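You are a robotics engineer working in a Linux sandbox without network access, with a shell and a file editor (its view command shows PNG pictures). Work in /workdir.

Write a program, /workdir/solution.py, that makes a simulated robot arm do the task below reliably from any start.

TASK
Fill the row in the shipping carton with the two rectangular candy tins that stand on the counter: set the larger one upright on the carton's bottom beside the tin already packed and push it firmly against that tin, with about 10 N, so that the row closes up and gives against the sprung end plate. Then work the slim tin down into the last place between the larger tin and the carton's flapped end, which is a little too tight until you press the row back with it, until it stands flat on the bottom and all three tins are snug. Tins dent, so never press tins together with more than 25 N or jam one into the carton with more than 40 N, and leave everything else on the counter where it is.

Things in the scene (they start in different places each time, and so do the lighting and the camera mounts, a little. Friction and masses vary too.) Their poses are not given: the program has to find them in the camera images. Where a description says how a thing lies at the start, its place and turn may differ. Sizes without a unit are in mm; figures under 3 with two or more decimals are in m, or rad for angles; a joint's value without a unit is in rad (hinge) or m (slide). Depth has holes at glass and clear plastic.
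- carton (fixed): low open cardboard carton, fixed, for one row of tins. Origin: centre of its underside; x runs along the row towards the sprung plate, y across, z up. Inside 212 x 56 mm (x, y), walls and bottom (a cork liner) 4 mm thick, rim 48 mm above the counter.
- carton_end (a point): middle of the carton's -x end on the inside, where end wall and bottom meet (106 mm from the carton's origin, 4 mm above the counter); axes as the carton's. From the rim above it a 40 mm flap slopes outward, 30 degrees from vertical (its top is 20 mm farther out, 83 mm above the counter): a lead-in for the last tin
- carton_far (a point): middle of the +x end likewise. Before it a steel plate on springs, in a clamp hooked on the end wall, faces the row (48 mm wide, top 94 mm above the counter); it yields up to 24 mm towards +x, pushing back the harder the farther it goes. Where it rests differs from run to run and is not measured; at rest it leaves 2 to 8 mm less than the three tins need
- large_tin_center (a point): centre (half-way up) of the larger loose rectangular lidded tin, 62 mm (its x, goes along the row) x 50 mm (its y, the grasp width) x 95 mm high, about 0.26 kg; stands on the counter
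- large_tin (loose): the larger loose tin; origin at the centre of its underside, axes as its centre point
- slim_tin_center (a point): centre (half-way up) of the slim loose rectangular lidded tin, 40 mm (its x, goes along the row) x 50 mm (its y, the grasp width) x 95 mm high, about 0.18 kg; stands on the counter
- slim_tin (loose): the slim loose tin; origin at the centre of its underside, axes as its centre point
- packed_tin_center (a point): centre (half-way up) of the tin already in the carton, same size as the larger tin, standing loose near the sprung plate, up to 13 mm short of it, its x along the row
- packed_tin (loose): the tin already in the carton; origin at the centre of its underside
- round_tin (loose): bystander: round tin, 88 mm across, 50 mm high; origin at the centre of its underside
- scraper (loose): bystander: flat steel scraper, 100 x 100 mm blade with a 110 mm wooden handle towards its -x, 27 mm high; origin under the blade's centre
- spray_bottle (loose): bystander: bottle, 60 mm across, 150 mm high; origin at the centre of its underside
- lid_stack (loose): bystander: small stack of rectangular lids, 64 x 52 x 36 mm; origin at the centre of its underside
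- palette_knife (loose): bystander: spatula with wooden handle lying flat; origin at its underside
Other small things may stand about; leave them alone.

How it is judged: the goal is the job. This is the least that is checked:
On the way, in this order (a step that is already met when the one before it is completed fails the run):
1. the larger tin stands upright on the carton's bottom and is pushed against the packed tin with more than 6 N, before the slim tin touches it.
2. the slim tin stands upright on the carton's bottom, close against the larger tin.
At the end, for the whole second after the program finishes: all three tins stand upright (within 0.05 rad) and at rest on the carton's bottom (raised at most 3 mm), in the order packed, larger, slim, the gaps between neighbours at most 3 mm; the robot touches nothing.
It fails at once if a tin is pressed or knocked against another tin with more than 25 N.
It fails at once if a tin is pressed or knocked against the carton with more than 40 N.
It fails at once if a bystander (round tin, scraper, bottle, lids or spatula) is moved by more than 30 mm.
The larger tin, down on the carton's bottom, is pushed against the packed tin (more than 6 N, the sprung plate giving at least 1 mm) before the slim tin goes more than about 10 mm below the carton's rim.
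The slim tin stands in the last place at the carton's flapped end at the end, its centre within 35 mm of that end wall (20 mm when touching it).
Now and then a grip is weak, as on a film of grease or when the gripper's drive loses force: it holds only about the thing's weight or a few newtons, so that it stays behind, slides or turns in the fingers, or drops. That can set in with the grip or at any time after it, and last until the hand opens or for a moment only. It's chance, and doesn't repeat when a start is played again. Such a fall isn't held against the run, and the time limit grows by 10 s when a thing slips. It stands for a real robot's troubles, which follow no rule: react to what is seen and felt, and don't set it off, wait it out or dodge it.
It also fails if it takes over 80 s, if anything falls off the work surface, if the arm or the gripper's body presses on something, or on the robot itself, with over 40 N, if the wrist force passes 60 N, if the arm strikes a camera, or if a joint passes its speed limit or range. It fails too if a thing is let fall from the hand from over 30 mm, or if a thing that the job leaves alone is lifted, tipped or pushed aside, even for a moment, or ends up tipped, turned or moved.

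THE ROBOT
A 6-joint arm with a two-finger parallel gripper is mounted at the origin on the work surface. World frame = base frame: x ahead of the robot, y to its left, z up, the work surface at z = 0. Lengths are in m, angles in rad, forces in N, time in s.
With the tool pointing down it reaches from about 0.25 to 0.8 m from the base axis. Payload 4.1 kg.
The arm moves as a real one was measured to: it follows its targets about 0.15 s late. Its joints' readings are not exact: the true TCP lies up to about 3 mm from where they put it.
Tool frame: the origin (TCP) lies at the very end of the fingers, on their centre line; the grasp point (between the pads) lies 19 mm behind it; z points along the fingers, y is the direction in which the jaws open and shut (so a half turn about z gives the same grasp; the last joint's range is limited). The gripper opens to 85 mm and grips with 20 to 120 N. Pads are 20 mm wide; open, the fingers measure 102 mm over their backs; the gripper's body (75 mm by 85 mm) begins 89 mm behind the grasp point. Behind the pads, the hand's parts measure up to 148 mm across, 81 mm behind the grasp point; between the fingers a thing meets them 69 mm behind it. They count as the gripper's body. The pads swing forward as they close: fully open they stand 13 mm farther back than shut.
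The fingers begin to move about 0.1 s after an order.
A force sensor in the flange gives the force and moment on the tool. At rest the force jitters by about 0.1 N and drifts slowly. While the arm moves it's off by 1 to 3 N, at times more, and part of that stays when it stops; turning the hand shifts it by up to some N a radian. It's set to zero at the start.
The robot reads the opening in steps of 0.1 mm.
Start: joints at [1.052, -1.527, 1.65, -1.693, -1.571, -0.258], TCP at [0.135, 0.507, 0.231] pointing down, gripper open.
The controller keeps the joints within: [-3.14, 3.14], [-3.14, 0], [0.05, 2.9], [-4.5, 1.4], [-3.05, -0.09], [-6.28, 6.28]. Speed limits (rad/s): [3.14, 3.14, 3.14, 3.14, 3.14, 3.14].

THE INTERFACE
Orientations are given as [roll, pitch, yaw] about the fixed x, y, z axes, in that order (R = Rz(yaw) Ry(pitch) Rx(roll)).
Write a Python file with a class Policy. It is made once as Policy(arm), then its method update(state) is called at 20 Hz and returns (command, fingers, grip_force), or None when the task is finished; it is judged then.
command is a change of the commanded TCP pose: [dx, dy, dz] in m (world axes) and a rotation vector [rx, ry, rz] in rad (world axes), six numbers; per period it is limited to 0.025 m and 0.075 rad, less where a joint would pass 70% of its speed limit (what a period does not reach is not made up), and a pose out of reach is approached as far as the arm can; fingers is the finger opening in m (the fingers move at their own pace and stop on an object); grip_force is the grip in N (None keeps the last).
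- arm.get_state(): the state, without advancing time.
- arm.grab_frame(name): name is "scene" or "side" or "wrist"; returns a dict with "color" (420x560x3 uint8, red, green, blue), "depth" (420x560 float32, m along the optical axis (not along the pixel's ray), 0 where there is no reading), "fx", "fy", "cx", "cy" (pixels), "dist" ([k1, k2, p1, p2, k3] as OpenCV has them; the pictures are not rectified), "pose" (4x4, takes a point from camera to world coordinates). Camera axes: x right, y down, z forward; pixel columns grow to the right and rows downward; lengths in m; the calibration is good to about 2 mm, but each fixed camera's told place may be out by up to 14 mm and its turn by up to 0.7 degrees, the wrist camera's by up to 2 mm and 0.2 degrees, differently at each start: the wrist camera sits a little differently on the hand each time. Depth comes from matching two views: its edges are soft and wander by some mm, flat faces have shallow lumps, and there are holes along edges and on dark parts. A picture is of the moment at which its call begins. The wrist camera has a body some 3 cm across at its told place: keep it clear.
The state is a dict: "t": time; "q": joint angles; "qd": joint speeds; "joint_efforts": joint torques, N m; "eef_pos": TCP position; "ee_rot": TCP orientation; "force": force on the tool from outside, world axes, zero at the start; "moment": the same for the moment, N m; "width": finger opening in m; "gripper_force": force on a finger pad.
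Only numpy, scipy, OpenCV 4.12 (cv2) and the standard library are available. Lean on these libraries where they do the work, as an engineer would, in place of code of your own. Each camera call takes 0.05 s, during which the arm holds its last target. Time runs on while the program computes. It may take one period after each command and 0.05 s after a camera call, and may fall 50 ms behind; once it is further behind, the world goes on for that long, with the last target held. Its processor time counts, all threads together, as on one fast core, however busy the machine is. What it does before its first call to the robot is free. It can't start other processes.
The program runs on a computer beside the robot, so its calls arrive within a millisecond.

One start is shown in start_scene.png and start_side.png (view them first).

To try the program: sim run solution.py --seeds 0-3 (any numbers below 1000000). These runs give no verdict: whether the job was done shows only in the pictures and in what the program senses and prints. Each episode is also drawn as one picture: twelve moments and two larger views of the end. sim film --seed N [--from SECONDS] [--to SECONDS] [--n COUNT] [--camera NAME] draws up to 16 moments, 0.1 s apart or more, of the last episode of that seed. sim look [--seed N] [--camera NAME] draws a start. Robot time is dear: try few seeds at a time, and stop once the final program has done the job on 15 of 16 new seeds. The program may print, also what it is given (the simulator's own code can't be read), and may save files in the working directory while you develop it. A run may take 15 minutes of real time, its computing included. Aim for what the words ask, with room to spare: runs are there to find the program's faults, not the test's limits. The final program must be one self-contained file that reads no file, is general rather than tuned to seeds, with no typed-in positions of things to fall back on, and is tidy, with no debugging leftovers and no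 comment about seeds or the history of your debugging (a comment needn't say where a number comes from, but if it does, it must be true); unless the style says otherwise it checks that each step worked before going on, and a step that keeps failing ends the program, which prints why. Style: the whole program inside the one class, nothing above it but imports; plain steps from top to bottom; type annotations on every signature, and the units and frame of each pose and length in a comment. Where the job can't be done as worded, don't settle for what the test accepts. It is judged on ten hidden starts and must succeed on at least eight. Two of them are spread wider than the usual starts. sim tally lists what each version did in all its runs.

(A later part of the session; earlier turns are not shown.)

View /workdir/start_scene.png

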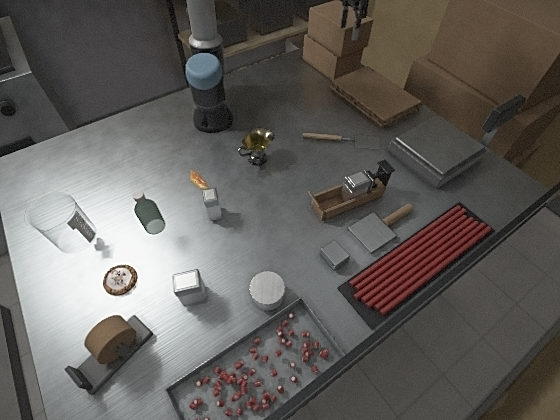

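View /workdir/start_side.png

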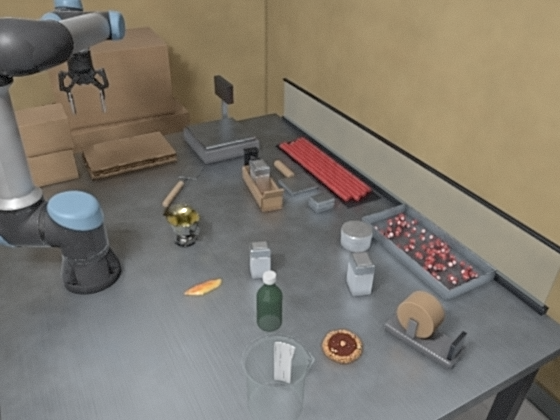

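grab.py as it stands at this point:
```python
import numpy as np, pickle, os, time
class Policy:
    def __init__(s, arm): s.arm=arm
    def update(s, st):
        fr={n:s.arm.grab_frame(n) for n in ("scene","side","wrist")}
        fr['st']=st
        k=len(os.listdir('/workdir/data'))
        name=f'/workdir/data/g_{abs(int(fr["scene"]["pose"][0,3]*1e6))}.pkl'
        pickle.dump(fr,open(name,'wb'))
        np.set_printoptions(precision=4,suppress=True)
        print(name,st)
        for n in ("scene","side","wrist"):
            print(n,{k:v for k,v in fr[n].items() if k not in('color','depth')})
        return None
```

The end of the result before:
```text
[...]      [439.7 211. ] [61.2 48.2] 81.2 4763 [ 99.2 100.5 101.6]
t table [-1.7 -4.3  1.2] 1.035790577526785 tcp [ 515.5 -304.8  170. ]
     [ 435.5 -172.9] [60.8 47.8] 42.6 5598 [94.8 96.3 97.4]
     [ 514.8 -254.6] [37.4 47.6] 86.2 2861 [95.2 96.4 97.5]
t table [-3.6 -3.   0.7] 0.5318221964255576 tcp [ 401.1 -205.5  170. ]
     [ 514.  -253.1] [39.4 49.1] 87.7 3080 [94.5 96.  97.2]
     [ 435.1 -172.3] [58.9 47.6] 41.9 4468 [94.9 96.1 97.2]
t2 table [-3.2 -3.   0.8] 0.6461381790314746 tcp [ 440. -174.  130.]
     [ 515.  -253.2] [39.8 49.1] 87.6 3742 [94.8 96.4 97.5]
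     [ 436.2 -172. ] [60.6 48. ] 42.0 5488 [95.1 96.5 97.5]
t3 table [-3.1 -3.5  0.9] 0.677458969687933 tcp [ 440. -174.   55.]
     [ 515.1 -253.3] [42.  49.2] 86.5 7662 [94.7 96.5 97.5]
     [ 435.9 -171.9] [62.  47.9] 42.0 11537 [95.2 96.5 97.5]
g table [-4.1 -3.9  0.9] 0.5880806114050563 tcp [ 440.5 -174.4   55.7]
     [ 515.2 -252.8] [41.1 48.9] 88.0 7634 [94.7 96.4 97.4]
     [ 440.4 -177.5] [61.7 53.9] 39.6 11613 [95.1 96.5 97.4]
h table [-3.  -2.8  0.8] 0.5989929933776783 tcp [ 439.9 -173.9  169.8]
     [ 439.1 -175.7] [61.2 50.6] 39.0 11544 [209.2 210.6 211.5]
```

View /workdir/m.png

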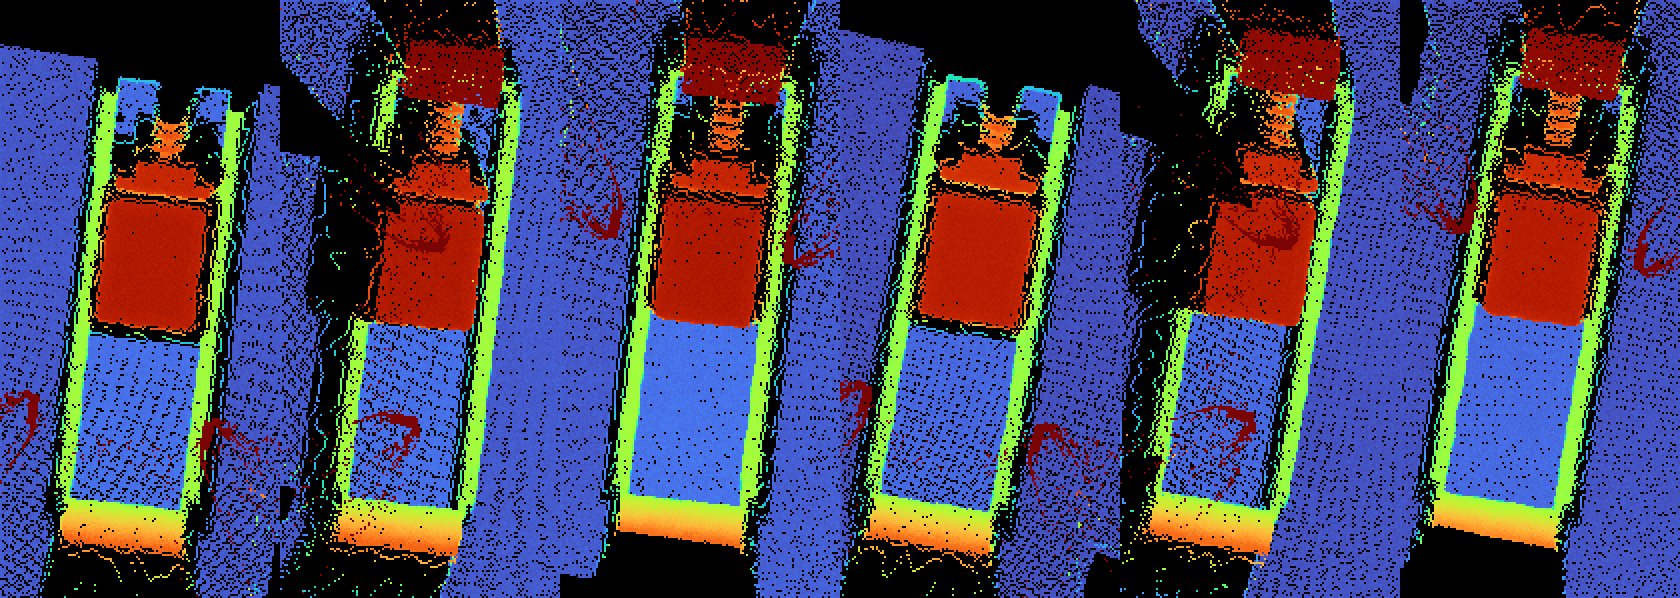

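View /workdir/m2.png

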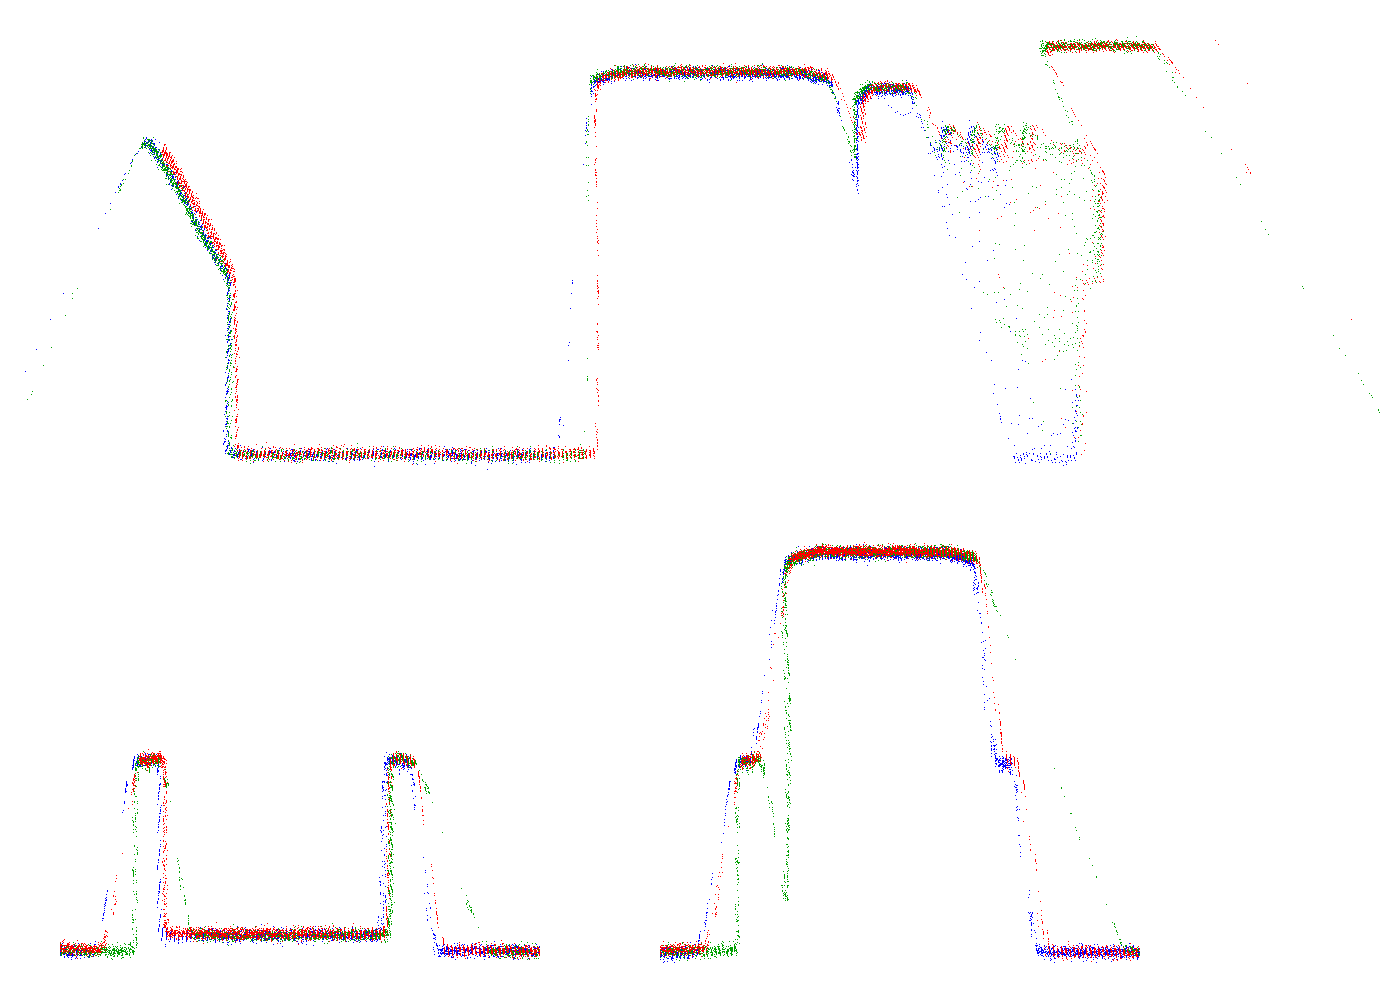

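```bash
cd /workdir; cat > solution.py <<'E'
from collections.abc import Callable, Generator
from typing import Any

import cv2
import numpy as np
from scipy import ndimage
from scipy.spatial.transform import Rotation


class Policy:
    """Packs the larger and then the slim tin into the carton's sprung row.

    Units are m, rad, N and s. A pose is a 4x4 matrix. The frames are:
      world:  the robot's base, z up, the counter at z = 0.
      tool:   origin at the TCP, z along the fingers, y across the jaws.
      carton: origin where the flapped end wall meets the bottom, inside;
              x along the row towards the sprung plate, z up.
      tin:    origin at the centre of the underside, x along the row, z to the lid.
    Each step is a generator that yields one motion command per control period.
    """

    class StepFailed(Exception):
        """A step's check found that it did not work."""

    Step = Generator[np.ndarray, None, Any]

    PERIOD = 0.05  # s
    ATTEMPTS = 5  # per tin

    # Tins: m, tin frame.
    LENGTH = {"large": 0.062, "slim": 0.040}  # along x
    WIDTH = 0.050  # along y
    HEIGHT = 0.095  # along z
    GRASP_Z = 0.052  # the TCP above the underside

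    # Carton: m, carton frame.
    BOTTOM = 0.004  # thickness of the bottom, so the counter is at z = -BOTTOM
    RIM_Y = 0.031  # middle of each side rim
    RIM_Z = 0.044
    FLAP_SLOPE = np.tan(np.radians(30))  # m outward per m of height

    # Hand.
    TRAVEL_Z = 0.19  # m, world: TCP height at which the empty hand travels and looks
    LOOK_AHEAD = 0.05  # m, tool x: where the wrist camera has a clear view
    JAWS_OPEN = 0.085  # m
    GRIP_LIGHT, GRIP_FIRM = 20.0, 70.0  # N
    DOWNWARD = np.diag([1.0, -1.0, -1.0, 1.0])  # the tool's axes in a held tin's frame

    # Forces: N.
    PUSH = 10.0  # closes the row
    ROW_LIMIT = 20.0  # most that is put on the row
    TOUCH = 4.0  # counts as contact

    # Height maps: m, world; square and centred on the robot's base.
    MAP_CELL = 0.004
    MAP_RADIUS = 0.9

    def __init__(self, arm: Any) -> None:
        self.arm = arm
        self.state: dict = {}
        self.rays: dict[str, np.ndarray] = {}  # per camera: pixel rays at unit depth
        self.target = np.eye(4)  # commanded tool pose: m, world
        self.carton = np.eye(4)  # carton pose: m, world
        self.places: dict[str, np.ndarray] = {}  # last known tin positions: m, world
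        self.obstacles = np.zeros((0, 0))  # height map: m, world
        self.held: np.ndarray | None = None  # pose of the held tin: m, tool
        self.row_front = 0.0  # near face of the row of tins: m, carton x
        self.force_zero = np.zeros(3)  # N, world
        self.jaws = self.JAWS_OPEN  # commanded opening: m
        self.grip = self.GRIP_LIGHT  # commanded grip: N
        self.next_glance = 0.0  # s: when the held tin is next looked at
        self.steps = self.job()

    def update(self, state: dict) -> tuple[np.ndarray, float, float] | None:
        self.state = state
        try:
            return next(self.steps), self.jaws, self.grip
        except StopIteration:
            print("Done: the three tins stand in the row.")
        except self.StepFailed as failure:
            print(f"Giving up: {failure}.")
        return None

    # ------------------------------------------------------------------ the job

    def job(self) -> Step:
        self.target = self.tool_pose()
        self.survey()
        yield from self.measure_carton()
        yield from self.pack("large", self.seat_large)
        yield from self.pack("slim", self.seat_slim)

    def survey(self) -> None:
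        """Finds the carton and the loose tins roughly, with the fixed cameras."""
        found: dict[str, np.ndarray | None] = dict.fromkeys(["carton", *self.LENGTH])  # poses: m, world
        for camera in ("scene", "side") * 2:
            points = self.levelled_cloud(camera)
            faces = self.flat_faces(points, 0.006)
            for name in [name for name in found if found[name] is None]:
                if name == "carton":
                    found[name] = self.match_carton(points, faces)
                else:
                    standing = [face for face in faces
                                if abs(face[0][2, 3] - self.HEIGHT) < 0.008 and face[0][2, 2] > 0.97
                                and found["carton"] is not None and not self.over_carton(face[0][:3, 3])]
                    found[name] = self.match_tin(name, standing, 0.010)
                if found["carton"] is not None:
                    self.carton = found["carton"]
            missing = [name for name in found if found[name] is None]
            if not missing:
                self.places = {name: found[name][:3, 3] for name in self.LENGTH}
                return
        raise self.StepFailed(f"the fixed cameras do not show: {', '.join(missing)}")
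E
echo
```

```bash
cd /workdir; sed -i '/print(name,st)/,/color/d' grab.py; sim run grab.py --seeds 3-14 | tail -1
python3 - <<'E'
s=open('solution.py').read()
s=s[:s.index("    def survey(self)")]
s+='''    def survey(self) -> None:
        """Finds the carton and the loose tins roughly, with the fixed cameras."""
        carton = None  # pose: m, world
        for camera in ("scene", "side") * 2:
            points = self.levelled_cloud(camera)  # m, world
            heights = self.height_map(points)  # m, world
            lids = self.rough_lids(points)
            if carton is None:
                carton = self.match_carton(heights, lids)
                if carton is None:
                    continue
                self.carton, self.obstacles = carton, heights
            loose = [lid for lid in lids if not self.over_carton(lid[0][:3, 3], 0.0)]
            for name in self.LENGTH:
                lid = self.match_face(loose, self.LENGTH[name], self.WIDTH, 0.009)
                if lid is not None:
                    self.places.setdefault(name, lid[:3, 3])
            if len(self.places) == len(self.LENGTH):
                return
        raise self.StepFailed(f"the fixed cameras do not show {'the carton' if carton is None else 'both tins'}")

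    #JOB
    # --------------------------------------------------------------- perception

    def cloud(self, camera: str) -> np.ndarray:
        """An image of 3-D points (m, world), NaN where there is no depth."""
        frame = self.arm.grab_frame(camera)
        depth = frame["depth"]
        if camera not in self.rays:
            pixels = np.indices(depth.shape, np.float32)[::-1].reshape(2, -1).T.copy()
            matrix = np.array([[frame["fx"], 0, frame["cx"]], [0, frame["fy"], frame["cy"]], [0, 0, 1]])
            rays = cv2.undistortPoints(pixels[:, None], matrix, np.asarray(frame["dist"], float))
            self.rays[camera] = np.dstack([rays.reshape(*depth.shape, 2), np.ones_like(depth)])
        depth = cv2.medianBlur(depth, 3)
        depth[depth == 0] = np.nan
        return cv2.transform(self.rays[camera] * depth[..., None], np.asarray(frame["pose"])[:3])

    def levelled_cloud(self, camera: str) -> np.ndarray:
        """A fixed camera's points (m, world), corrected so that the counter is at z = 0."""
        points = self.cloud(camera)
        sample = points[::4, ::4].reshape(-1, 3)
        sample = sample[(np.hypot(sample[:, 0], sample[:, 1]) < self.MAP_RADIUS) & (abs(sample[:, 2]) < 0.04)]
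        design = np.c_[sample[:, :2], np.ones(len(sample))]
        plane = np.array([0.0, 0.0, np.median(sample[:, 2])])
        for tolerance in (0.012, 0.006, 0.004, 0.003):  # m
            near = abs(sample[:, 2] - design @ plane) < tolerance
            plane = np.linalg.lstsq(design[near], sample[near, 2], rcond=None)[0]
        points[..., 2] -= points[..., :2] @ plane[:2] + plane[2]
        return points

    def height_map(self, points: np.ndarray) -> np.ndarray:
        """The highest of the points (m, world) over each map cell, NaN where there is none."""
        kernel = np.ones((3, 3), np.uint8)
        x, y = np.nan_to_num(points[..., 0]), np.nan_to_num(points[..., 1])
        smear = np.hypot(*(cv2.morphologyEx(axis, cv2.MORPH_GRADIENT, kernel) for axis in (x, y)))  # m
        solid = points[(smear < 0.03) & (np.hypot(x, y) < self.MAP_RADIUS) & (abs(points[..., 2]) < 0.2)]
        heights = np.full((round(2 * self.MAP_RADIUS / self.MAP_CELL),) * 2, np.nan, np.float32)
        np.fmax.at(heights, self.cells(solid), solid[:, 2])
        return heights

    def rough_lids(self, points: np.ndarray) -> list[Face]:
        """The patches of a fixed camera's points (m, world) that lie level at a lid's height."""
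        band = abs(points[..., 2] - self.HEIGHT - self.BOTTOM / 2) < 0.009
        band &= np.hypot(points[..., 0], points[..., 1]) < self.MAP_RADIUS
        labels, _ = ndimage.label(ndimage.binary_opening(band, np.ones((3, 3))))
        lids = []
        for label, box in enumerate(ndimage.find_objects(labels), 1):
            patch = points[box][labels[box] == label]
            if len(patch) > 40:
                lids.append(self.fit_rectangle(patch))
        return [lid for lid in lids if lid[0][2, 2] > np.cos(0.25)]

    def match_carton(self, heights: np.ndarray, lids: list[Face]) -> np.ndarray | None:
        """The carton's pose (m, world): its shape, tried around each lid, on a height map."""
        # Points on the carton's upper surfaces and on the counter beside it: m, carton.
        parts = [
            [(x, y, self.RIM_Z) for x in np.arange(0, 0.2, 0.01) for y in (-self.RIM_Y, self.RIM_Y)],
            [(x, y, self.RIM_Z - x / self.FLAP_SLOPE) for x in (-0.005, -0.013) for y in (-0.02, 0, 0.02)],
            [(x, y, self.HEIGHT) for x in (0.105, 0.12, 0.135) for y in (-0.015, 0, 0.015)],
            [(x, y, 0.0) for x in (0.03, 0.05, 0.07) for y in (-0.015, 0, 0.015)],
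            [(x, y, -self.BOTTOM) for x in np.arange(0, 0.2, 0.04) for y in (-0.048, 0.048)],
        ]
        weights = np.concatenate([np.full(len(part), share / len(part))
                                  for part, share in zip(parts, (0.45, 0.25, 0.1, 0.1, 0.1))])
        model = np.concatenate(parts)
        # Where the packed tin's lid may be: m, carton.
        anchors = np.array([(x, y, 0) for x in np.arange(0.104, 0.16, 0.004) for y in (-0.004, 0, 0.004)])
        turns = Rotation.from_euler("z", np.arange(0, 360, 2)[:, None], degrees=True).as_matrix()
        offsets = (model - anchors[:, None]) @ turns.transpose(0, 2, 1)[:, None]  # m, world axes
        best_score, best = 0.45, None
        for lid, _ in lids:
            scores = (abs(heights[self.cells(offsets + lid[:3, 3])] - model[:, 2] - self.BOTTOM) < 0.01) @ weights
            turn, anchor = np.unravel_index(scores.argmax(), scores.shape)
            if scores[turn, anchor] > best_score:
                origin = lid[:3, 3] - turns[turn] @ anchors[anchor]  # m, world
                best_score, best = scores[turn, anchor], self.pose([*origin[:2], self.BOTTOM], turns[turn])
        return best

    def fit_carton(self, points: np.ndarray) -> np.ndarray | None:
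        """The carton's pose (m, world), refined on its bottom, rims and flap in the wrist's points."""
        carton = self.carton
        points = points[np.linalg.norm(points - (carton @ [0.06, 0, 0.04, 1])[:3], axis=-1) < 0.13]
        for slack in (0.025, 0.012, 0.007, 0.007):  # m
            x, y, z = self.into(carton, points).T  # m, carton
            bottom = (abs(x - 0.04) < 0.02) & (abs(y) < 0.012) & (abs(z) < 0.01)
            rims = (x > slack) & (x < 0.17) & (abs(abs(y) - self.RIM_Y) < slack) & (abs(z - self.RIM_Z) < slack / 3.5)
            flap_error = x + (z - self.RIM_Z) * self.FLAP_SLOPE
            flap = (abs(flap_error) < 1.5 * slack) & (abs(y) < 0.02) & (abs(z - self.RIM_Z - 0.017) < 0.011)
            if min(bottom.sum(), flap.sum(), (rims & (y > 0)).sum(), (rims & (y < 0)).sum()) < 60:
                return None
            design = np.c_[x[rims], np.ones(rims.sum()), np.sign(y[rims])]
            slope, middle, half_width = np.linalg.lstsq(design, y[rims], rcond=None)[0]
            carton = carton @ self.pose([np.median(flap_error[flap]), middle, np.median(z[bottom])],
                                        self.about("z", slope))
        return carton if abs(half_width - self.RIM_Y) < 0.002 and abs(middle) < 0.001 else None

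    def flat_faces(self, points: np.ndarray, region: np.ndarray) -> list[Face]:
        """The flat faces that look towards +z in a region of the wrist's point image (m, its frame)."""
        x, y, width, height = cv2.boundingRect(region.astype(np.uint8))
        if min(width, height) < 20:
            return []
        points, region = points[y:y + height, x:x + width], region[y:y + height, x:x + width]
        smooth = cv2.blur(np.nan_to_num(points), (5, 5))
        normals = np.cross(cv2.Sobel(smooth, -1, 1, 0, ksize=5), cv2.Sobel(smooth, -1, 0, 1, ksize=5))
        upward = region & (abs(normals[..., 2]) > 0.68 * np.linalg.norm(normals, axis=-1))
        count, cores = cv2.connectedComponents(cv2.erode(upward.astype(np.uint8), np.ones((5, 5), np.uint8)))
        faces = []
        for label in np.flatnonzero(np.bincount(cores.ravel(), minlength=count)[1:] > 300) + 1:
            core = cores == label
            on_plane = core
            for tolerance in (0.006, 0.004, 0.003):  # m
                if not (core & on_plane).any():
                    break
                centre, normal = self.fit_plane(points[core & on_plane])
                on_plane = region & (abs((points - centre) @ normal) < tolerance)
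            face = cv2.morphologyEx(on_plane.astype(np.uint8), cv2.MORPH_OPEN, np.ones((9, 9), np.uint8))
            face &= cv2.dilate(core.astype(np.uint8), np.ones((19, 19), np.uint8))
            if face.sum() > 500:
                faces.append(self.fit_rectangle(points[face > 0]))
        return faces

    @staticmethod
    def fit_plane(points: np.ndarray) -> tuple[np.ndarray, np.ndarray]:
        """The centre (m, the points' frame) and the upward unit normal of a patch of points."""
        centre = points.mean(axis=0)
        normal = np.linalg.eigh((points - centre).T @ (points - centre))[1][:, 0]
        return centre, normal if normal[2] > 0 else -normal

    def fit_rectangle(self, points: np.ndarray) -> Face:
        """The smallest rectangle round a flat patch of points (m, the points' frame)."""
        centre, normal = self.fit_plane(points)
        plane = self.pose(centre, Rotation.align_vectors([normal], [[0, 0, 1]])[0].as_matrix())
        middle, sides, degrees = cv2.minAreaRect(self.into(plane, points)[:, :2].astype(np.float32))
        return plane @ self.pose([*middle, 0], self.about("z", np.radians(degrees))), np.array(sides)

    def match_face(self, faces: list[Face], length: float, width: float, tolerance: float) -> np.ndarray | None:
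        """The pose (m, the faces' frame) of the face nearest in size to length (its x) by width (m)."""
        best = None
        for pose, sides in faces:
            for turn, size in ((0.0, sides), (np.pi / 2, sides[::-1])):
                error = np.linalg.norm(size + self.EDGE_LOSS - (length, width))  # m
                if error < tolerance:
                    tolerance, best = error, pose @ self.pose([0, 0, 0], self.about("z", turn))
        return best

    # ----------------------------------------------------------------- geometry

    def tool_pose(self) -> np.ndarray:
        """The measured tool pose: m, world."""
        return self.pose(self.state["eef_pos"], Rotation.from_euler("xyz", self.state["ee_rot"]).as_matrix())

    def over_carton(self, position: np.ndarray, margin: float) -> bool:
        """Whether a position (m, world) is within a margin (m) of the carton's outline."""
        x, y, _ = self.into(self.carton, position)  # m, carton
        return -0.025 - margin < x < 0.245 + margin and abs(y) < 0.035 + margin

    def cells(self, points: np.ndarray) -> tuple[np.ndarray, np.ndarray]:
        """The height map's indices under points (m, world)."""
        inside = np.clip(points[..., :2] + self.MAP_RADIUS, 0, 2 * self.MAP_RADIUS - self.MAP_CELL)
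        index = (inside / self.MAP_CELL).astype(int)
        return index[..., 0], index[..., 1]

    @staticmethod
    def pose(position: ArrayLike, rotation: np.ndarray | None = None) -> np.ndarray:
        """A pose from a position (m) and a rotation matrix, both in one frame."""
        pose = np.eye(4)
        pose[:3, 3] = position
        if rotation is not None:
            pose[:3, :3] = rotation
        return pose

    @staticmethod
    def about(axis: str, angle: float) -> np.ndarray:
        """The rotation matrix for an angle (rad) about an axis."""
        return Rotation.from_euler(axis, angle).as_matrix()

    @staticmethod
    def into(frame: np.ndarray, points: np.ndarray) -> np.ndarray:
        """Points (m) re-expressed in a frame whose pose is given in the points' own frame."""
        return (points - frame[:3, 3].astype(points.dtype)) @ frame[:3, :3].astype(points.dtype)
'''
s=s.replace("from scipy import ndimage","from numpy.typing import ArrayLike\nfrom scipy import ndimage")
s=s.replace("    Step = Generator[np.ndarray, None, Any]\n","    Step = Generator[np.ndarray, None, Any]\n    Face = tuple[np.ndarray, np.ndarray]  # a rectangle's pose (m, z its normal) and its x and y sides (m)\n")
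s=s.replace("    GRASP_Z =","    EDGE_LOSS = 0.002  # how much smaller a face looks for its rounded edges\n    GRASP_Z =")
open('solution.py','w').write(s)
E
cat > t1.py <<'E'
import pickle,glob,time,numpy as np
from solution import Policy
np.set_printoptions(precision=1,suppress=True,linewidth=200)
class Arm:
    def __init__(s,fr): s.fr=fr; s.n=[]
    def grab_frame(s,n): s.n.append(n); return s.fr[n]
yaw=lambda T:round(np.degrees(np.arctan2(T[1,0],T[0,0])),1)
if __name__=='__main__':
  for n in sorted(glob.glob('data/g_*')):
    fr=pickle.load(open(n,'rb')); a=Arm(fr); p=Policy(a); t=time.process_time()
    try: p.survey()
    except Exception as e: print(repr(e))
    print(n,a.n,round(time.process_time()-t,2),p.carton[:2,3]*1e3,yaw(p.carton),{k:v*1e3 for k,v in p.places.items()})
    for c in('scene','side'): print('     ',c,*[f"{l[0][:2,3]*1e3}{np.sort(l[1])*1e3}t{np.arccos(l[0][2,2]):.2f}" for l in p.rough_lids(p.levelled_cloud(c))])
    try: log,fs=pickle.load(open(n.replace('g_','p_'),'rb'))
    except: continue
    for f in fs:
        fr['wrist']=f; p.state=f['st']; t=time.process_time(); P=p.cloud('wrist')
        if f['name'][0]=='c':
            C=p.fit_carton(P); print('  carton',None if C is None else (C[:3,3]*1e3,yaw(C)))
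        if f['name'] in('g','h','t3'):
            P=p.into(p.tool_pose()@p.DOWNWARD,P); reg=(abs(P[...,0])<.07)&(abs(P[...,1])<.03)&(P[...,2]<.075)&(P[...,2]>0)
        else: reg=(P[...,2]>.02)&(P[...,2]<.13)
        F=p.flat_faces(P,reg)
        print('  ',f['name'],round(time.process_time()-t,3),*[f"{l[0][:3,3]*1e3}{l[1]*1e3} y{yaw(l[0])} n{l[0][:2,2]*1e3}" for l in F])
E
OMP_NUM_THREADS=1 python3 t1.py
```

```text
12 run
data/g_932029.pkl ['scene'] 0.14 [542.5 130.1] 80.0 {'large': array([481.9, -35.3,  94. ]), 'slim': array([ 585.8, -381.5,   94.3])}
      scene [-59.2 566.4][ 36.8 237.7]t0.21 [27.1 -7.2][ 37.5 109.4]t0.04 [562.8 268.7][51.9 88.4]t0.07 [481.9 -35.3][51.9 57.5]t0.03 [ 585.8 -381.5][36.9 48.6]t0.02 [ 603.5 -555.5][55.1 81.7]t0.03
      side [560.  367.6][40.2 58.1]t0.15 [553.3 264.8][44.  76.6]t0.11 [477.7 -36.3][47.1 63.6]t0.02 [-12.7 -34.9][ 40.8 108. ]t0.05 [ 585.7 -379.2][39.2 48.8]t0.04 [ 597.6 -564.8][45.6 88.3]t0.03
data/g_933199.pkl ['scene'] 0.13 [486.1  58.3] 98.0 {'large': array([ 470.4, -203.3,   94.9]), 'slim': array([ 627., -256.,   95.])}
      scene [-49.2 535.2][ 40.3 208.5]t0.06 [-644.7 -553.9][ 78.  181.7]t0.07 [ 30.5 -24.2][24.8 96.3]t0.15 [462.7 196.4][57.3 88.3]t0.02 [ 470.4 -203.3][47.9 62.8]t0.06 [ 627. -256.][39.8 44.7]t0.06 [ 621.6 -596.2][33.5 62. ]t0.23
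      side [470.9 205. ][47.  80.7]t0.13 [ 639.3 -241.2][34.7 59. ]t0.02 [ 479.8 -191.4][49.  61.7]t0.03 [ -1.8 -38.5][ 44.2 108.7]t0.04 [ 612.5 -568.9][56.5 84.3]t0.04
data/g_939921.pkl ['scene'] 0.16 [478.7  95. ] 82.0 {'large': array([ 512.1, -316.3,   94.1]), 'slim': array([466.2, -18.3,  93.9])}
      scene [-45.3 551.6][ 35.6 214.6]t0.11 [-644.1 -508.9][ 49.9 189.6]t0.04 [ 36. -12.][29.9 96.4]t0.09 [493.1 226.2][55.5 83.4]t0.07 [466.2 -18.3][44.8 50.4]t0.06 [ 512.1 -316.3][49.  68.5]t0.01 [ 602.5 -563.5][59.3 82.4]t0.07
      side [488.4 231.9][45.1 96.8]t0.11 [464.1 -24.7][42.  49.5]t0.05 [ -8.4 -41.2][ 43.6 107. ]t0.05 [ 509.4 -315. ][44.5 61.5]t0.03 [ 600.  -569.9][56.4 85.9]t0.04
  carton (array([484.9,  97.7,   6.2]), np.float64(83.3))
   c0 0.078 [316.4 306.9  21.1][68.4 11.2] y55.5 n[ 9.  -7.7] [680.9 247.6  26.1][18.5 71.3] y7.4 n[-261.6  -15.7] [504.3 260.3  97.2][13.4 28.6] y81.5 n[ -3.5 -82.1] [497.6 217.5 101.1][60.4 47.3] y83.1 n[3.4 5.2] [241.9  73.3  86.3][51.2 16.5] y39.7 n[ 324.8 -219.9]
  carton (array([484.7,  97.5,   6.2]), np.float64(83.1))
   c0b 0.043 [315.7 306.7  21. ][67.1 10.9] y56.1 n[ 6.3 -4.5] [681.3 247.4  26.3][18.6 71. ] y6.1 n[-245.3  -16.3] [504.7 260.3  97.1][13.4 29.3] y81.6 n[  2.5 -87.7] [497.7 217.3 101.1][60.5 47.7] y84.2 n[3.2 4.4] [241.6  72.6  86.1][55.4 18.4] y36.0 n[ 328.4 -235.9]
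  carton (array([483.6,  97.3,   6.2]), np.float64(83.3))
   c90 0.039 [669.6 294.8  25.1][50.5 16.4] y84.5 n[-433.9  -27. ] [472.7  -8.4  97. ][55.7 29.5] y1.6 n[ 0.9 59.4] [496.3 216.9 101.6][59.7 48.4] y82.9 n[ 9.2 -2.2] [508.7 313.8 108.4][30.9 49.3] y84.9 n[-4.  -7.2]
  carton (array([483.7,  99.4,   6.6]), np.float64(83.4))
   c180 0.036 [496.6 219.2 101.7][59.6 48. ] y82.6 n[-8.5 -3.4] [678.2 267.9  27.9][ 17.7 107.6] y6.8 n[-245.9  -16. ] [508.6 315.4 108.3][30.8 49.1] y83.8 n[-5.6 -0.9]
   t 0.041 [657.6 -76.7  37.6][50.1 64.8] y70.9 n[-4.2  2.4] [471.4 -21.7  97. ][47.5 38.5] y35.2 n[ 3.9 -0.2] [240.   66.5  83.1][53.6 28.5] y41.3 n[ 418.1 -287.5] [265.1  26.1  39.9][46.4 49.7] y39.9 n[40.8  9.6]
   t 0.034 [ 519.  -315.3   97.5][59.9 48.1] y53.1 n[2.6 5.2] [ 603.3 -519.7   22. ][67.2 46.9] y20.1 n[ 0.1 11.9] [ 606.5 -533.3  106.3][47.5 28. ] y48.5 n[-147.8  508.4]
   t2 0.025 [ 679.4 -265.6   51.2][24.8 77.9] y52.5 n[-3.5 -5.5] [ 520.  -314.9   97.6][59.9 48.2] y54.4 n[6.1 7.2] [ 615.9 -518.4   22.3][45.1 50.5] y14.7 n[15.6 26.2]
   t3 0.008 [ 6.5 -5.4 42.5][60.5 49. ] y2.3 n[10.2 -1.3]
   g 0.008 [ 7.4 -1.9 41.8][48.8 60.1] y89.1 n[12.3 -3.4]
   h 0.008 [ 7.3 -1.8 41.7][60.2 49.5] y0.0 n[12. -2.]
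data/g_942571.pkl ['scene'] 0.14 [479.7  61.1] 92.0 {'large': array([517.6, -60.5,  94.2]), 'slim': array([ 420.8, -232. ,   93.9])}
      scene [-23.  573.9][110.9 258.9]t0.01 [-603.3 -498. ][ 21.6 104. ]t0.11 [30.1 -2.1][34.2 99.8]t0.11 [470.9 196.9][54.3 90.9]t0.04 [517.6 -60.5][49.3 62.9]t0.02 [ 420.8 -232. ][40.1 51.2]t0.03 [ 605.  -555.6][56.  84.7]t0.03
      side [464.5 203.5][55.4 95.5]t0.06 [509.3 -56.6][48.2 63. ]t0.03 [ -8.3 -31.9][ 43.9 113.6]t0.03 [ 417.7 -228.5][45. 49.]t0.15 [ 596.4 -558.9][50.3 84.3]t0.04
data/g_942971.pkl ['scene'] 0.13 [545.9  17.7] 82.0 {'large': array([ 640.9, -125. ,   94.4]), 'slim': array([ 381.5, -206.9,   93.8])}
      scene [-33.9 561.3][ 49.5 216.8]t0.12 [ 43.7 -13.7][29.2 97.3]t0.13 [593.6 242.7][30.6 38.3]t0.03 [561.5 156.9][54.6 87.5]t0.06 [ 381.5 -206.9][39.2 49.5]t0.10 [ 640.9 -125. ][50.4 60.8]t0.04 [ 614.6 -550.4][57.8 82.4]t0.05
      side [548.5 165.4][45.7 97.1]t0.01 [ 629.3 -116.8][48.9 60.9]t0.06 [ -6.6 -24.4][ 41.2 105.7]t0.09 [ 368.2 -202.2][37.7 42.6]t0.04 [ 608.9 -547.5][52.8 74.2]t0.08
data/g_943466.pkl ['scene'] 0.1 [517.2 -89.7] 82.0 {'large': array([ 502.9, -227.6,   94.6]), 'slim': array([ 587.9, -260.2,   94.8])}
      scene [-597. -512.][ 28.7 118.2]t0.09 [532.1  45.5][58.1 85.3]t0.03 [ 502.9 -227.6][53.4 61.7]t0.05 [ 587.9 -260.2][42.4 46.2]t0.07 [ 621.6 -559.2][55.6 83. ]t0.04
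      side [556.2 134.6][28.1 44.5]t0.05 [533.8  47.5][45.  83.3]t0.11 [ 501.1 -223.9][52.7 58.5]t0.02 [ 582.5 -264.1][34.7 40.4]t0.09 [  8.3 -29.3][ 47.1 114.6]t0.06 [ 611.  -568.6][55.  84.2]t0.04
data/g_944965.pkl ['scene'] 0.12 [425.3 -88.8] 80.0 {'large': array([ 481.7, -209.2,   94.1]), 'slim': array([ 410. , -294.7,   94.4])}
      scene [-33.2 547.5][ 40.7 213.8]t0.10 [-635.4 -522.7][ 87.8 217.3]t0.06 [444.9  45.8][54.2 81.6]t0.07 [ 410.  -294.7][38.5 45.7]t0.07 [ 481.7 -209.2][46.5 61.4]t0.02 [ 616.1 -559.6][55.  83.6]t0.06
      side [423.1  57.5][50.4 89.6]t0.04 [ 459.6 -196.4][50.3 59.8]t0.05 [-18.4 -37.7][ 36.6 105.5]t0.11 [ 384.7 -287.6][36.8 45.6]t0.03 [ 596.5 -564.7][53.3 88. ]t0.06
data/g_946175.pkl ['scene', 'side', 'scene'] 0.23 [418.8  84.4] 80.0 {'slim': array([ 517. , -258.4,   93.2]), 'large': array([ 437.9, -172.6,   95.3])}
      scene [-32.  553.7][ 69.1 224. ]t0.06 [444.1 220.4][53.6 89. ]t0.05 [ 437.9 -172.6][52.7 64.5]t0.07 [ 517.6 -254.3][39.3 56.1]t0.06 [ 618.2 -561. ][54.3 83.4]t0.05
      side [439.2 222.9][48.1 97.3]t0.04 [ 442.1 -175.9][45.1 70.1]t0.10 [ 517.  -258.4][44.3 44.5]t0.04 [ -5.4 -44.4][ 34.  103.8]t0.05 [ 605.3 -579.6][43.5 87.2]t0.08
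  carton (array([417.5,  88.2,   4.6]), np.float64(80.4))
   c0 0.055 [444.9 254.7  96. ][13.5 30.7] y77.6 n[-12.5 -56.3] [438.8 209.4 100. ][61.2 47.9] y81.1 n[1.4 5.2] [646.  -31.5  37.6][57.1 56.1] y87.4 n[-2.2 20.5]
  carton (array([417.6,  88. ,   4.7]), np.float64(80.5))
   c0b 0.046 [445.1 254.5  95.9][14.1 30.4] y80.5 n[-10.9 -72.5] [438.8 209.7 100. ][60.8 48.3] y80.6 n[-0.1  5. ] [645.8 -30.8  37.6][56.3 56.1] y86.6 n[-1.8 21.6]
  carton (array([418.4,  89.2,   4.8]), np.float64(80.7))
   c90 0.025 [439.7 210.5 100.3][60.4 48.2] y80.8 n[10.4 -4.4] [454.6 309.  107.1][30.7 49.1] y79.4 n[-3.3 -7.2]
  carton (array([419.3,  89.1,   5. ]), np.float64(80.4))
   c180 0.046 [440.6 210.5 100.5][60.  48.4] y81.4 n[-4.3 -1.8] [704.  222.8  26.4][107.8  19.2] y86.1 n[-291.    29.7] [456.1 308.1 107.1][30.3 48.4] y80.6 n[-2.8 -6.6]
   t 0.036 [ 434.8 -172.1   96.2][61.2 48.3] y41.7 n[ 8.8 -4.9] [ 680.6 -207.6   50. ][86.1 85.4] y2.8 n[1.9 4.9] [ 513.8 -254.3   96.3][38.4 47.5] y85.7 n[1.6 8.7]
   t 0.027 [ 513.9 -252.4   95.9][38.4 48.5] y88.6 n[-1.7 19.1] [ 435.3 -171.5   96. ][59.3 48.2] y42.4 n[5.2 1.8]
   t2 0.026 [ 653.9 -217.2   50.2][30.3 63.5] y38.1 n[-12.3  -0.8] [ 514.8 -253.    96.3][39.2 50. ] y86.0 n[ 1.3 22.4] [ 436.1 -171.5   96.4][59.8 49.1] y41.7 n[10.4  5.5]
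   t3 0.008 [-1.2  4.6 41.4][59.9 48.9] y2.6 n[11.4 -0.2]
   g 0.008 [-1.6  0.4 40.7][59.8 49.2] y0.5 n[11.8 -1. ]
   h 0.008 [-1.6  0.2 40.7][60.  48.6] y1.0 n[11.5  0.1]
data/g_950070.pkl ['scene'] 0.15 [517.2  34.8] 102.0 {'large': array([418.7, -78.5,  93.9]), 'slim': array([ 464.8, -297.4,   93.9])}
      scene [-36.2 536.6][ 56.5 218.3]t0.01 [-597.3 -516.9][ 25.9 127.8]t0.14 [ 41.9 -26.5][30. 91.]t0.16 [469.1 255.2][44.7 52.5]t0.15 [485.8 163.1][56.1 87.6]t0.06 [418.7 -78.5][52.7 62.1]t0.04 [ 464.8 -297.4][38.5 48.7]t0.07 [ 617.6 -564.2][54.8 81.1]t0.05
      side [473.3 172.3][46.1 83.6]t0.07 [412.4 -70.5][45.6 62.4]t0.09 [ 455.9 -287.4][37.9 46. ]t0.08 [ -9.  -41.6][ 36.2 103. ]t0.09 [ 617.6 -561.2][66.9 76.6]t0.06
data/g_955209.pkl ['scene'] 0.13 [442.4  28.1] 104.0 {'large': array([ 491.4, -187.2,   94.7]), 'slim': array([ 456.4, -310.9,   94.7])}
      scene [-26.5 557. ][100.1 236.3]t0.02 [-645.9 -526.6][ 71.2 194.9]t0.08 [ 34.3 -15.5][29.7 94.1]t0.10 [409.5 160.1][48.6 88.9]t0.05 [ 491.4 -187.2][52.1 67.7]t0.05 [ 456.4 -310.9][38.2 49.7]t0.05 [ 609.3 -560.1][53.2 84.8]t0.04
      side [408.3 152.2][47.9 79.5]t0.11 [ 489.7 -190.6][46.7 62.7]t0.03 [ -5.3 -37. ][ 48.1 110. ]t0.05 [ 453.5 -314.6][38.5 46.1]t0.04 [ 612.7 -560.2][63.7 79.7]t0.03
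data/g_956396.pkl ['scene'] 0.12 [555.8  10.6] 90.0 {'large': array([ 496.2, -191.9,   94.9]), 'slim': array([ 516.1, -393. ,   94.1])}
      scene [-39.3 559.8][ 77.  227.9]t0.05 [-633.1 -502.7][ 32.4 165.6]t0.09 [551.8 146.6][56.8 92.3]t0.07 [ 496.2 -191.9][47.9 60.3]t0.02 [ 516.1 -393. ][40.9 50.7]t0.03 [ 609.2 -552.1][57.1 82. ]t0.05
      side [551.6 141.6][ 46.8 101.2]t0.07 [ 498.4 -196.7][53.1 55. ]t0.06 [-13.7 -42. ][ 38.9 104.9]t0.10 [ 513.5 -402.8][30.8 47.8]t0.08 [ 603.6 -569.5][51.3 85.3]t0.03
data/g_956665.pkl ['scene'] 0.13 [514.7  43.1] 78.0 {'large': array([ 584.4, -295. ,   94.5]), 'slim': array([ 398.7, -193.8,   95.2])}
      scene [-39.9 559.4][ 45.2 209.3]t0.07 [-649.1 -512.3][ 83.2 213.9]t0.06 [32.2 -2.9][ 38.5 104.3]t0.02 [538.2 173.1][56.6 86.1]t0.10 [ 398.7 -193.8][39.2 51.7]t0.08 [ 584.4 -295. ][49.2 64.2]t0.02 [ 608.9 -551.3][56.7 84.5]t0.05
      side [578.6 272.5][40.4 57.5]t0.19 [552.6 177. ][44.3 90.1]t0.01 [ 601.4 -291.5][48.5 62.5]t0.09 [ 412.2 -198.4][38.1 43.5]t0.13 [ -9.9 -34.3][21.6 87. ]t0.17 [ 627.5 -551.3][60.8 80.2]t0.06
data/g_958492.pkl ['scene'] 0.11 [565.4  97.5] 100.0 {'large': array([ 544.7, -118.5,   93.7]), 'slim': array([ 470.4, -285.2,   94.8])}
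      scene [-637.2 -525.1][ 68.9 203.6]t0.04 [ 39.7 -15.8][32.4 97.1]t0.17 [537.2 234.7][53.1 94.2]t0.07 [ 544.7 -118.5][50.8 64.7]t0.02 [ 470.4 -285.2][42.3 44.6]t0.07 [ 615.4 -559.8][56.  82.5]t0.03
      side [538.4 321.7][35.  51.1]t0.15 [542.7 230.2][42.3 74.5]t0.08 [ 552.3 -119.7][47.  58.5]t0.06 [ 473.5 -285.6][41.6 43.8]t0.03 [ 619.1 -563.5][46.9 77. ]t0.13
data/g_960256.pkl ['scene'] 0.12 [514.4  38.5] 84.0 {'large': array([ 613.2, -213.3,   95.1]), 'slim': array([ 501.9, -212.4,   94. ])}
      scene [-37.6 551.7][ 41.4 204.7]t0.14 [-648.2 -545.8][108.  187.6]t0.04 [524.3 170.2][57.6 84. ]t0.04 [ 501.9 -212.4][38.2 47.5]t0.01 [ 613.2 -213.3][53.6 58.6]t0.05 [ 605.6 -558. ][55.8 82.5]t0.04
      side [542.8 266. ][41.1 69.2]t0.12 [517.5 168.4][57.2 86.2]t0.02 [ 611.1 -217.9][43.2 57.8]t0.03 [ 499.3 -217.8][31.3 48.8]t0.07 [-14.8 -39.5][ 43.  105.2]t0.07 [ 599.8 -575.7][55.2 83.8]t0.03
data/g_977830.pkl ['scene'] 0.13 [534.4 112.6] 90.0 {'large': array([571.4, -28.6,  94.2]), 'slim': array([ 379.5, -230.6,   95.3])}
      scene [-15.3 551.6][ 77.5 225.5]t0.03 [-640.6 -563.8][127.1 207.8]t0.03 [ 51.9 -25. ][29.3 98.9]t0.01 [530.4 244.6][56.5 90.1]t0.05 [ 379.5 -230.6][38.  55.8]t0.06 [571.4 -28.6][45.  60.3]t0.06 [ 625.1 -565.2][57.6 84.7]t0.02
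      side [521.3 335.7][39.7 59.5]t0.24 [515.7 240.1][ 47.5 102.5]t0.05 [560.1 -41.1][52.6 59.3]t0.06 [ -1.4 -54.8][ 42.2 109.2]t0.03 [ 364.5 -247.7][37.1 47.2]t0.10 [ 607.5 -579.1][47.8 81.5]t0.07
```

```bash
cd /workdir; python3 - <<'E'
s=open('solution.py').read()
s=s.replace('''        middle, sides, degrees = cv2.minAreaRect(self.into(plane, points)[:, :2].astype(np.float32))
        return plane @ self.pose([*middle, 0], self.about("z", np.radians(degrees))), np.array(sides)
''','''        middle, _, degrees = cv2.minAreaRect(self.into(plane, points)[:, :2].astype(np.float32))
        pose = plane @ self.pose([*middle, 0], self.about("z", np.radians(degrees)))
        spread = np.cov(self.into(pose, points)[:, :2].T)  # sizes from it do not mind ragged edges
        sides = np.sqrt(12 * np.linalg.eigvalsh(spread))
        return pose, sides if spread[0, 0] < spread[1, 1] else sides[::-1]
''').replace("The smallest rectangle round a flat","The rectangle that best fits a flat")
open('solution.py','w').write(s)
E
cat > t2.py <<'E'
from t1 import *
for n in sorted(glob.glob('data/g_*')):
    fr=pickle.load(open(n,'rb')); a=Arm(fr); p=Policy(a); p.survey(); k=len(a.n)
    print(k,*[f"{np.sort(l[1])*1e3}" for nm in('large','slim') for c in('scene','side') for l in p.rough_lids(p.levelled_cloud(c)) if np.linalg.norm(l[0][:3,3]-p.places[nm])<.04])
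E
python3 t2.py; python3 t1.py | grep -E "^   (t|g|h|c)"
```

```text
1 [48.8 56.5] [45.5 60.4] [36.4 48.4] [36.1 47.1]
1 [46.9 59.4] [46.3 57.8] [38.9 43.3] [32.8 55.8]
1 [47.5 63.5] [43.2 62.6] [39.  47.7] [39.  45.8]
1 [48.6 60.4] [42.3 56.5] [37.6 50.1] [36.7 40.8]
1 [47.4 59.3] [45.6 59. ] [37.5 46.5] [35.4 47.9]
1 [48.7 60.2] [47.1 58.2] [40.4 46.6] [33.6 41.8]
1 [47.2 60.5] [47.7 60.5] [39.  44.6] [34.6 47.3]
2 [49.4 62.8] [42.5 60. ] [37.6 50.4] [39.8 45.1]
1 [49.4 61.4] [45.8 59. ] [36.5 48.7] [35.6 44.5]
1 [49.3 62.2] [43.5 60.6] [37.9 49.1] [35.3 44.3]
1 [46.5 59.6] [46.  53.6] [39.4 48.2] [33.9 47.8]
1 [46.5 62.2] [46.2 58.9] [39.4 48.7] [33.4 40.3]
1 [48.4 60. ] [44.8 58.8] [39.  45.7] [39.8 45.9]
1 [48.6 57.4] [42.4 56.7] [36.8 46. ] [33. 45.]
1 [44.8 58.4] [51.6 53.1] [36. 51.] [36.1 44.1]
   c0 0.077 [316.4 306.9  21.1][65.5  9.8] y55.5 n[ 9.  -7.7] [680.9 247.6  26.1][17. 67.] y7.4 n[-261.6  -15.7] [504.3 260.3  97.2][13.2 28.4] y81.5 n[ -3.5 -82.1] [497.6 217.5 101.1][59.3 46.5] y83.1 n[3.4 5.2] [241.9  73.3  86.3][46.  14.1] y39.7 n[ 324.8 -219.9]
   c0b 0.043 [315.7 306.7  21. ][63.8  9.6] y56.1 n[ 6.3 -4.5] [681.3 247.4  26.3][17. 68.] y6.1 n[-245.3  -16.3] [504.7 260.3  97.1][13.  28.8] y81.6 n[  2.5 -87.7] [497.7 217.3 101.1][59.3 46.7] y84.2 n[3.2 4.4] [241.6  72.6  86.1][47.4 15.8] y36.0 n[ 328.4 -235.9]
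   c90 0.039 [669.6 294.8  25.1][46.6 13.6] y84.5 n[-433.9  -27. ] [472.7  -8.4  97. ][45.9 24.9] y1.6 n[ 0.9 59.4] [496.3 216.9 101.6][58.2 46.7] y82.9 n[ 9.2 -2.2] [508.7 313.8 108.4][28.7 48. ] y84.9 n[-4.  -7.2]
   c180 0.035 [496.6 219.2 101.7][58.3 46.9] y82.6 n[-8.5 -3.4] [678.2 267.9  27.9][ 15.9 104.7] y6.8 n[-245.9  -16. ] [508.6 315.4 108.3][28.9 48. ] y83.8 n[-5.6 -0.9]
   t 0.041 [657.6 -76.7  37.6][40.2 62.3] y70.9 n[-4.2  2.4] [471.4 -21.7  97. ][46.  37.6] y35.2 n[ 3.9 -0.2] [240.   66.5  83.1][51.4 24.9] y41.3 n[ 418.1 -287.5] [265.1  26.1  39.9][37.6 47.2] y39.9 n[40.8  9.6]
   t 0.036 [ 519.  -315.3   97.5][58.9 46.9] y53.1 n[2.6 5.2] [ 603.3 -519.7   22. ][64.3 45. ] y20.1 n[ 0.1 11.9] [ 606.5 -533.3  106.3][42.1 23.4] y48.5 n[-147.8  508.4]
   t2 0.025 [ 679.4 -265.6   51.2][23.1 63.9] y52.5 n[-3.5 -5.5] [ 520.  -314.9   97.6][59.  47.1] y54.4 n[6.1 7.2] [ 615.9 -518.4   22.3][38.2 47.7] y14.7 n[15.6 26.2]
   t3 0.008 [ 6.5 -5.4 42.5][58.8 47.4] y2.3 n[10.2 -1.3]
   g 0.009 [ 7.4 -1.9 41.8][47.7 58.8] y89.1 n[12.3 -3.4]
   h 0.009 [ 7.3 -1.8 41.7][58.9 47.9] y0.0 n[12. -2.]
   c0 0.051 [444.9 254.7  96. ][13.1 29.8] y77.6 n[-12.5 -56.3] [438.8 209.4 100. ][59.3 46.9] y81.1 n[1.4 5.2] [646.  -31.5  37.6][43.3 52.1] y87.4 n[-2.2 20.5]
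   c0b 0.043 [445.1 254.5  95.9][13.7 29.2] y80.5 n[-10.9 -72.5] [438.8 209.7 100. ][59.1 47.3] y80.6 n[-0.1  5. ] [645.8 -30.8  37.6][43.7 51.9] y86.6 n[-1.8 21.6]
   c90 0.024 [439.7 210.5 100.3][58.1 46.7] y80.8 n[10.4 -4.4] [454.6 309.  107.1][29.5 47.5] y79.4 n[-3.3 -7.2]
   c180 0.044 [440.6 210.5 100.5][58.9 47.1] y81.4 n[-4.3 -1.8] [704.  222.8  26.4][106.2  16.8] y86.1 n[-291.    29.7] [456.1 308.1 107.1][29.3 47.7] y80.6 n[-2.8 -6.6]
   t 0.037 [ 434.8 -172.1   96.2][57.3 45.5] y41.7 n[ 8.8 -4.9] [ 680.6 -207.6   50. ][75.4 73.9] y2.8 n[1.9 4.9] [ 513.8 -254.3   96.3][37.2 46.8] y85.7 n[1.6 8.7]
   t 0.027 [ 513.9 -252.4   95.9][36.9 46.6] y88.6 n[-1.7 19.1] [ 435.3 -171.5   96. ][58.1 46.9] y42.4 n[5.2 1.8]
   t2 0.026 [ 653.9 -217.2   50.2][27.4 55.7] y38.1 n[-12.3  -0.8] [ 514.8 -253.    96.3][36.9 46.9] y86.0 n[ 1.3 22.4] [ 436.1 -171.5   96.4][58.7 47.2] y41.7 n[10.4  5.5]
   t3 0.008 [-1.2  4.6 41.4][58.5 47.3] y2.6 n[11.4 -0.2]
   g 0.009 [-1.6  0.4 40.7][58.4 47.5] y0.5 n[11.8 -1. ]
   h 0.009 [-1.6  0.2 40.7][58.8 47.8] y1.0 n[11.5  0.1]
```

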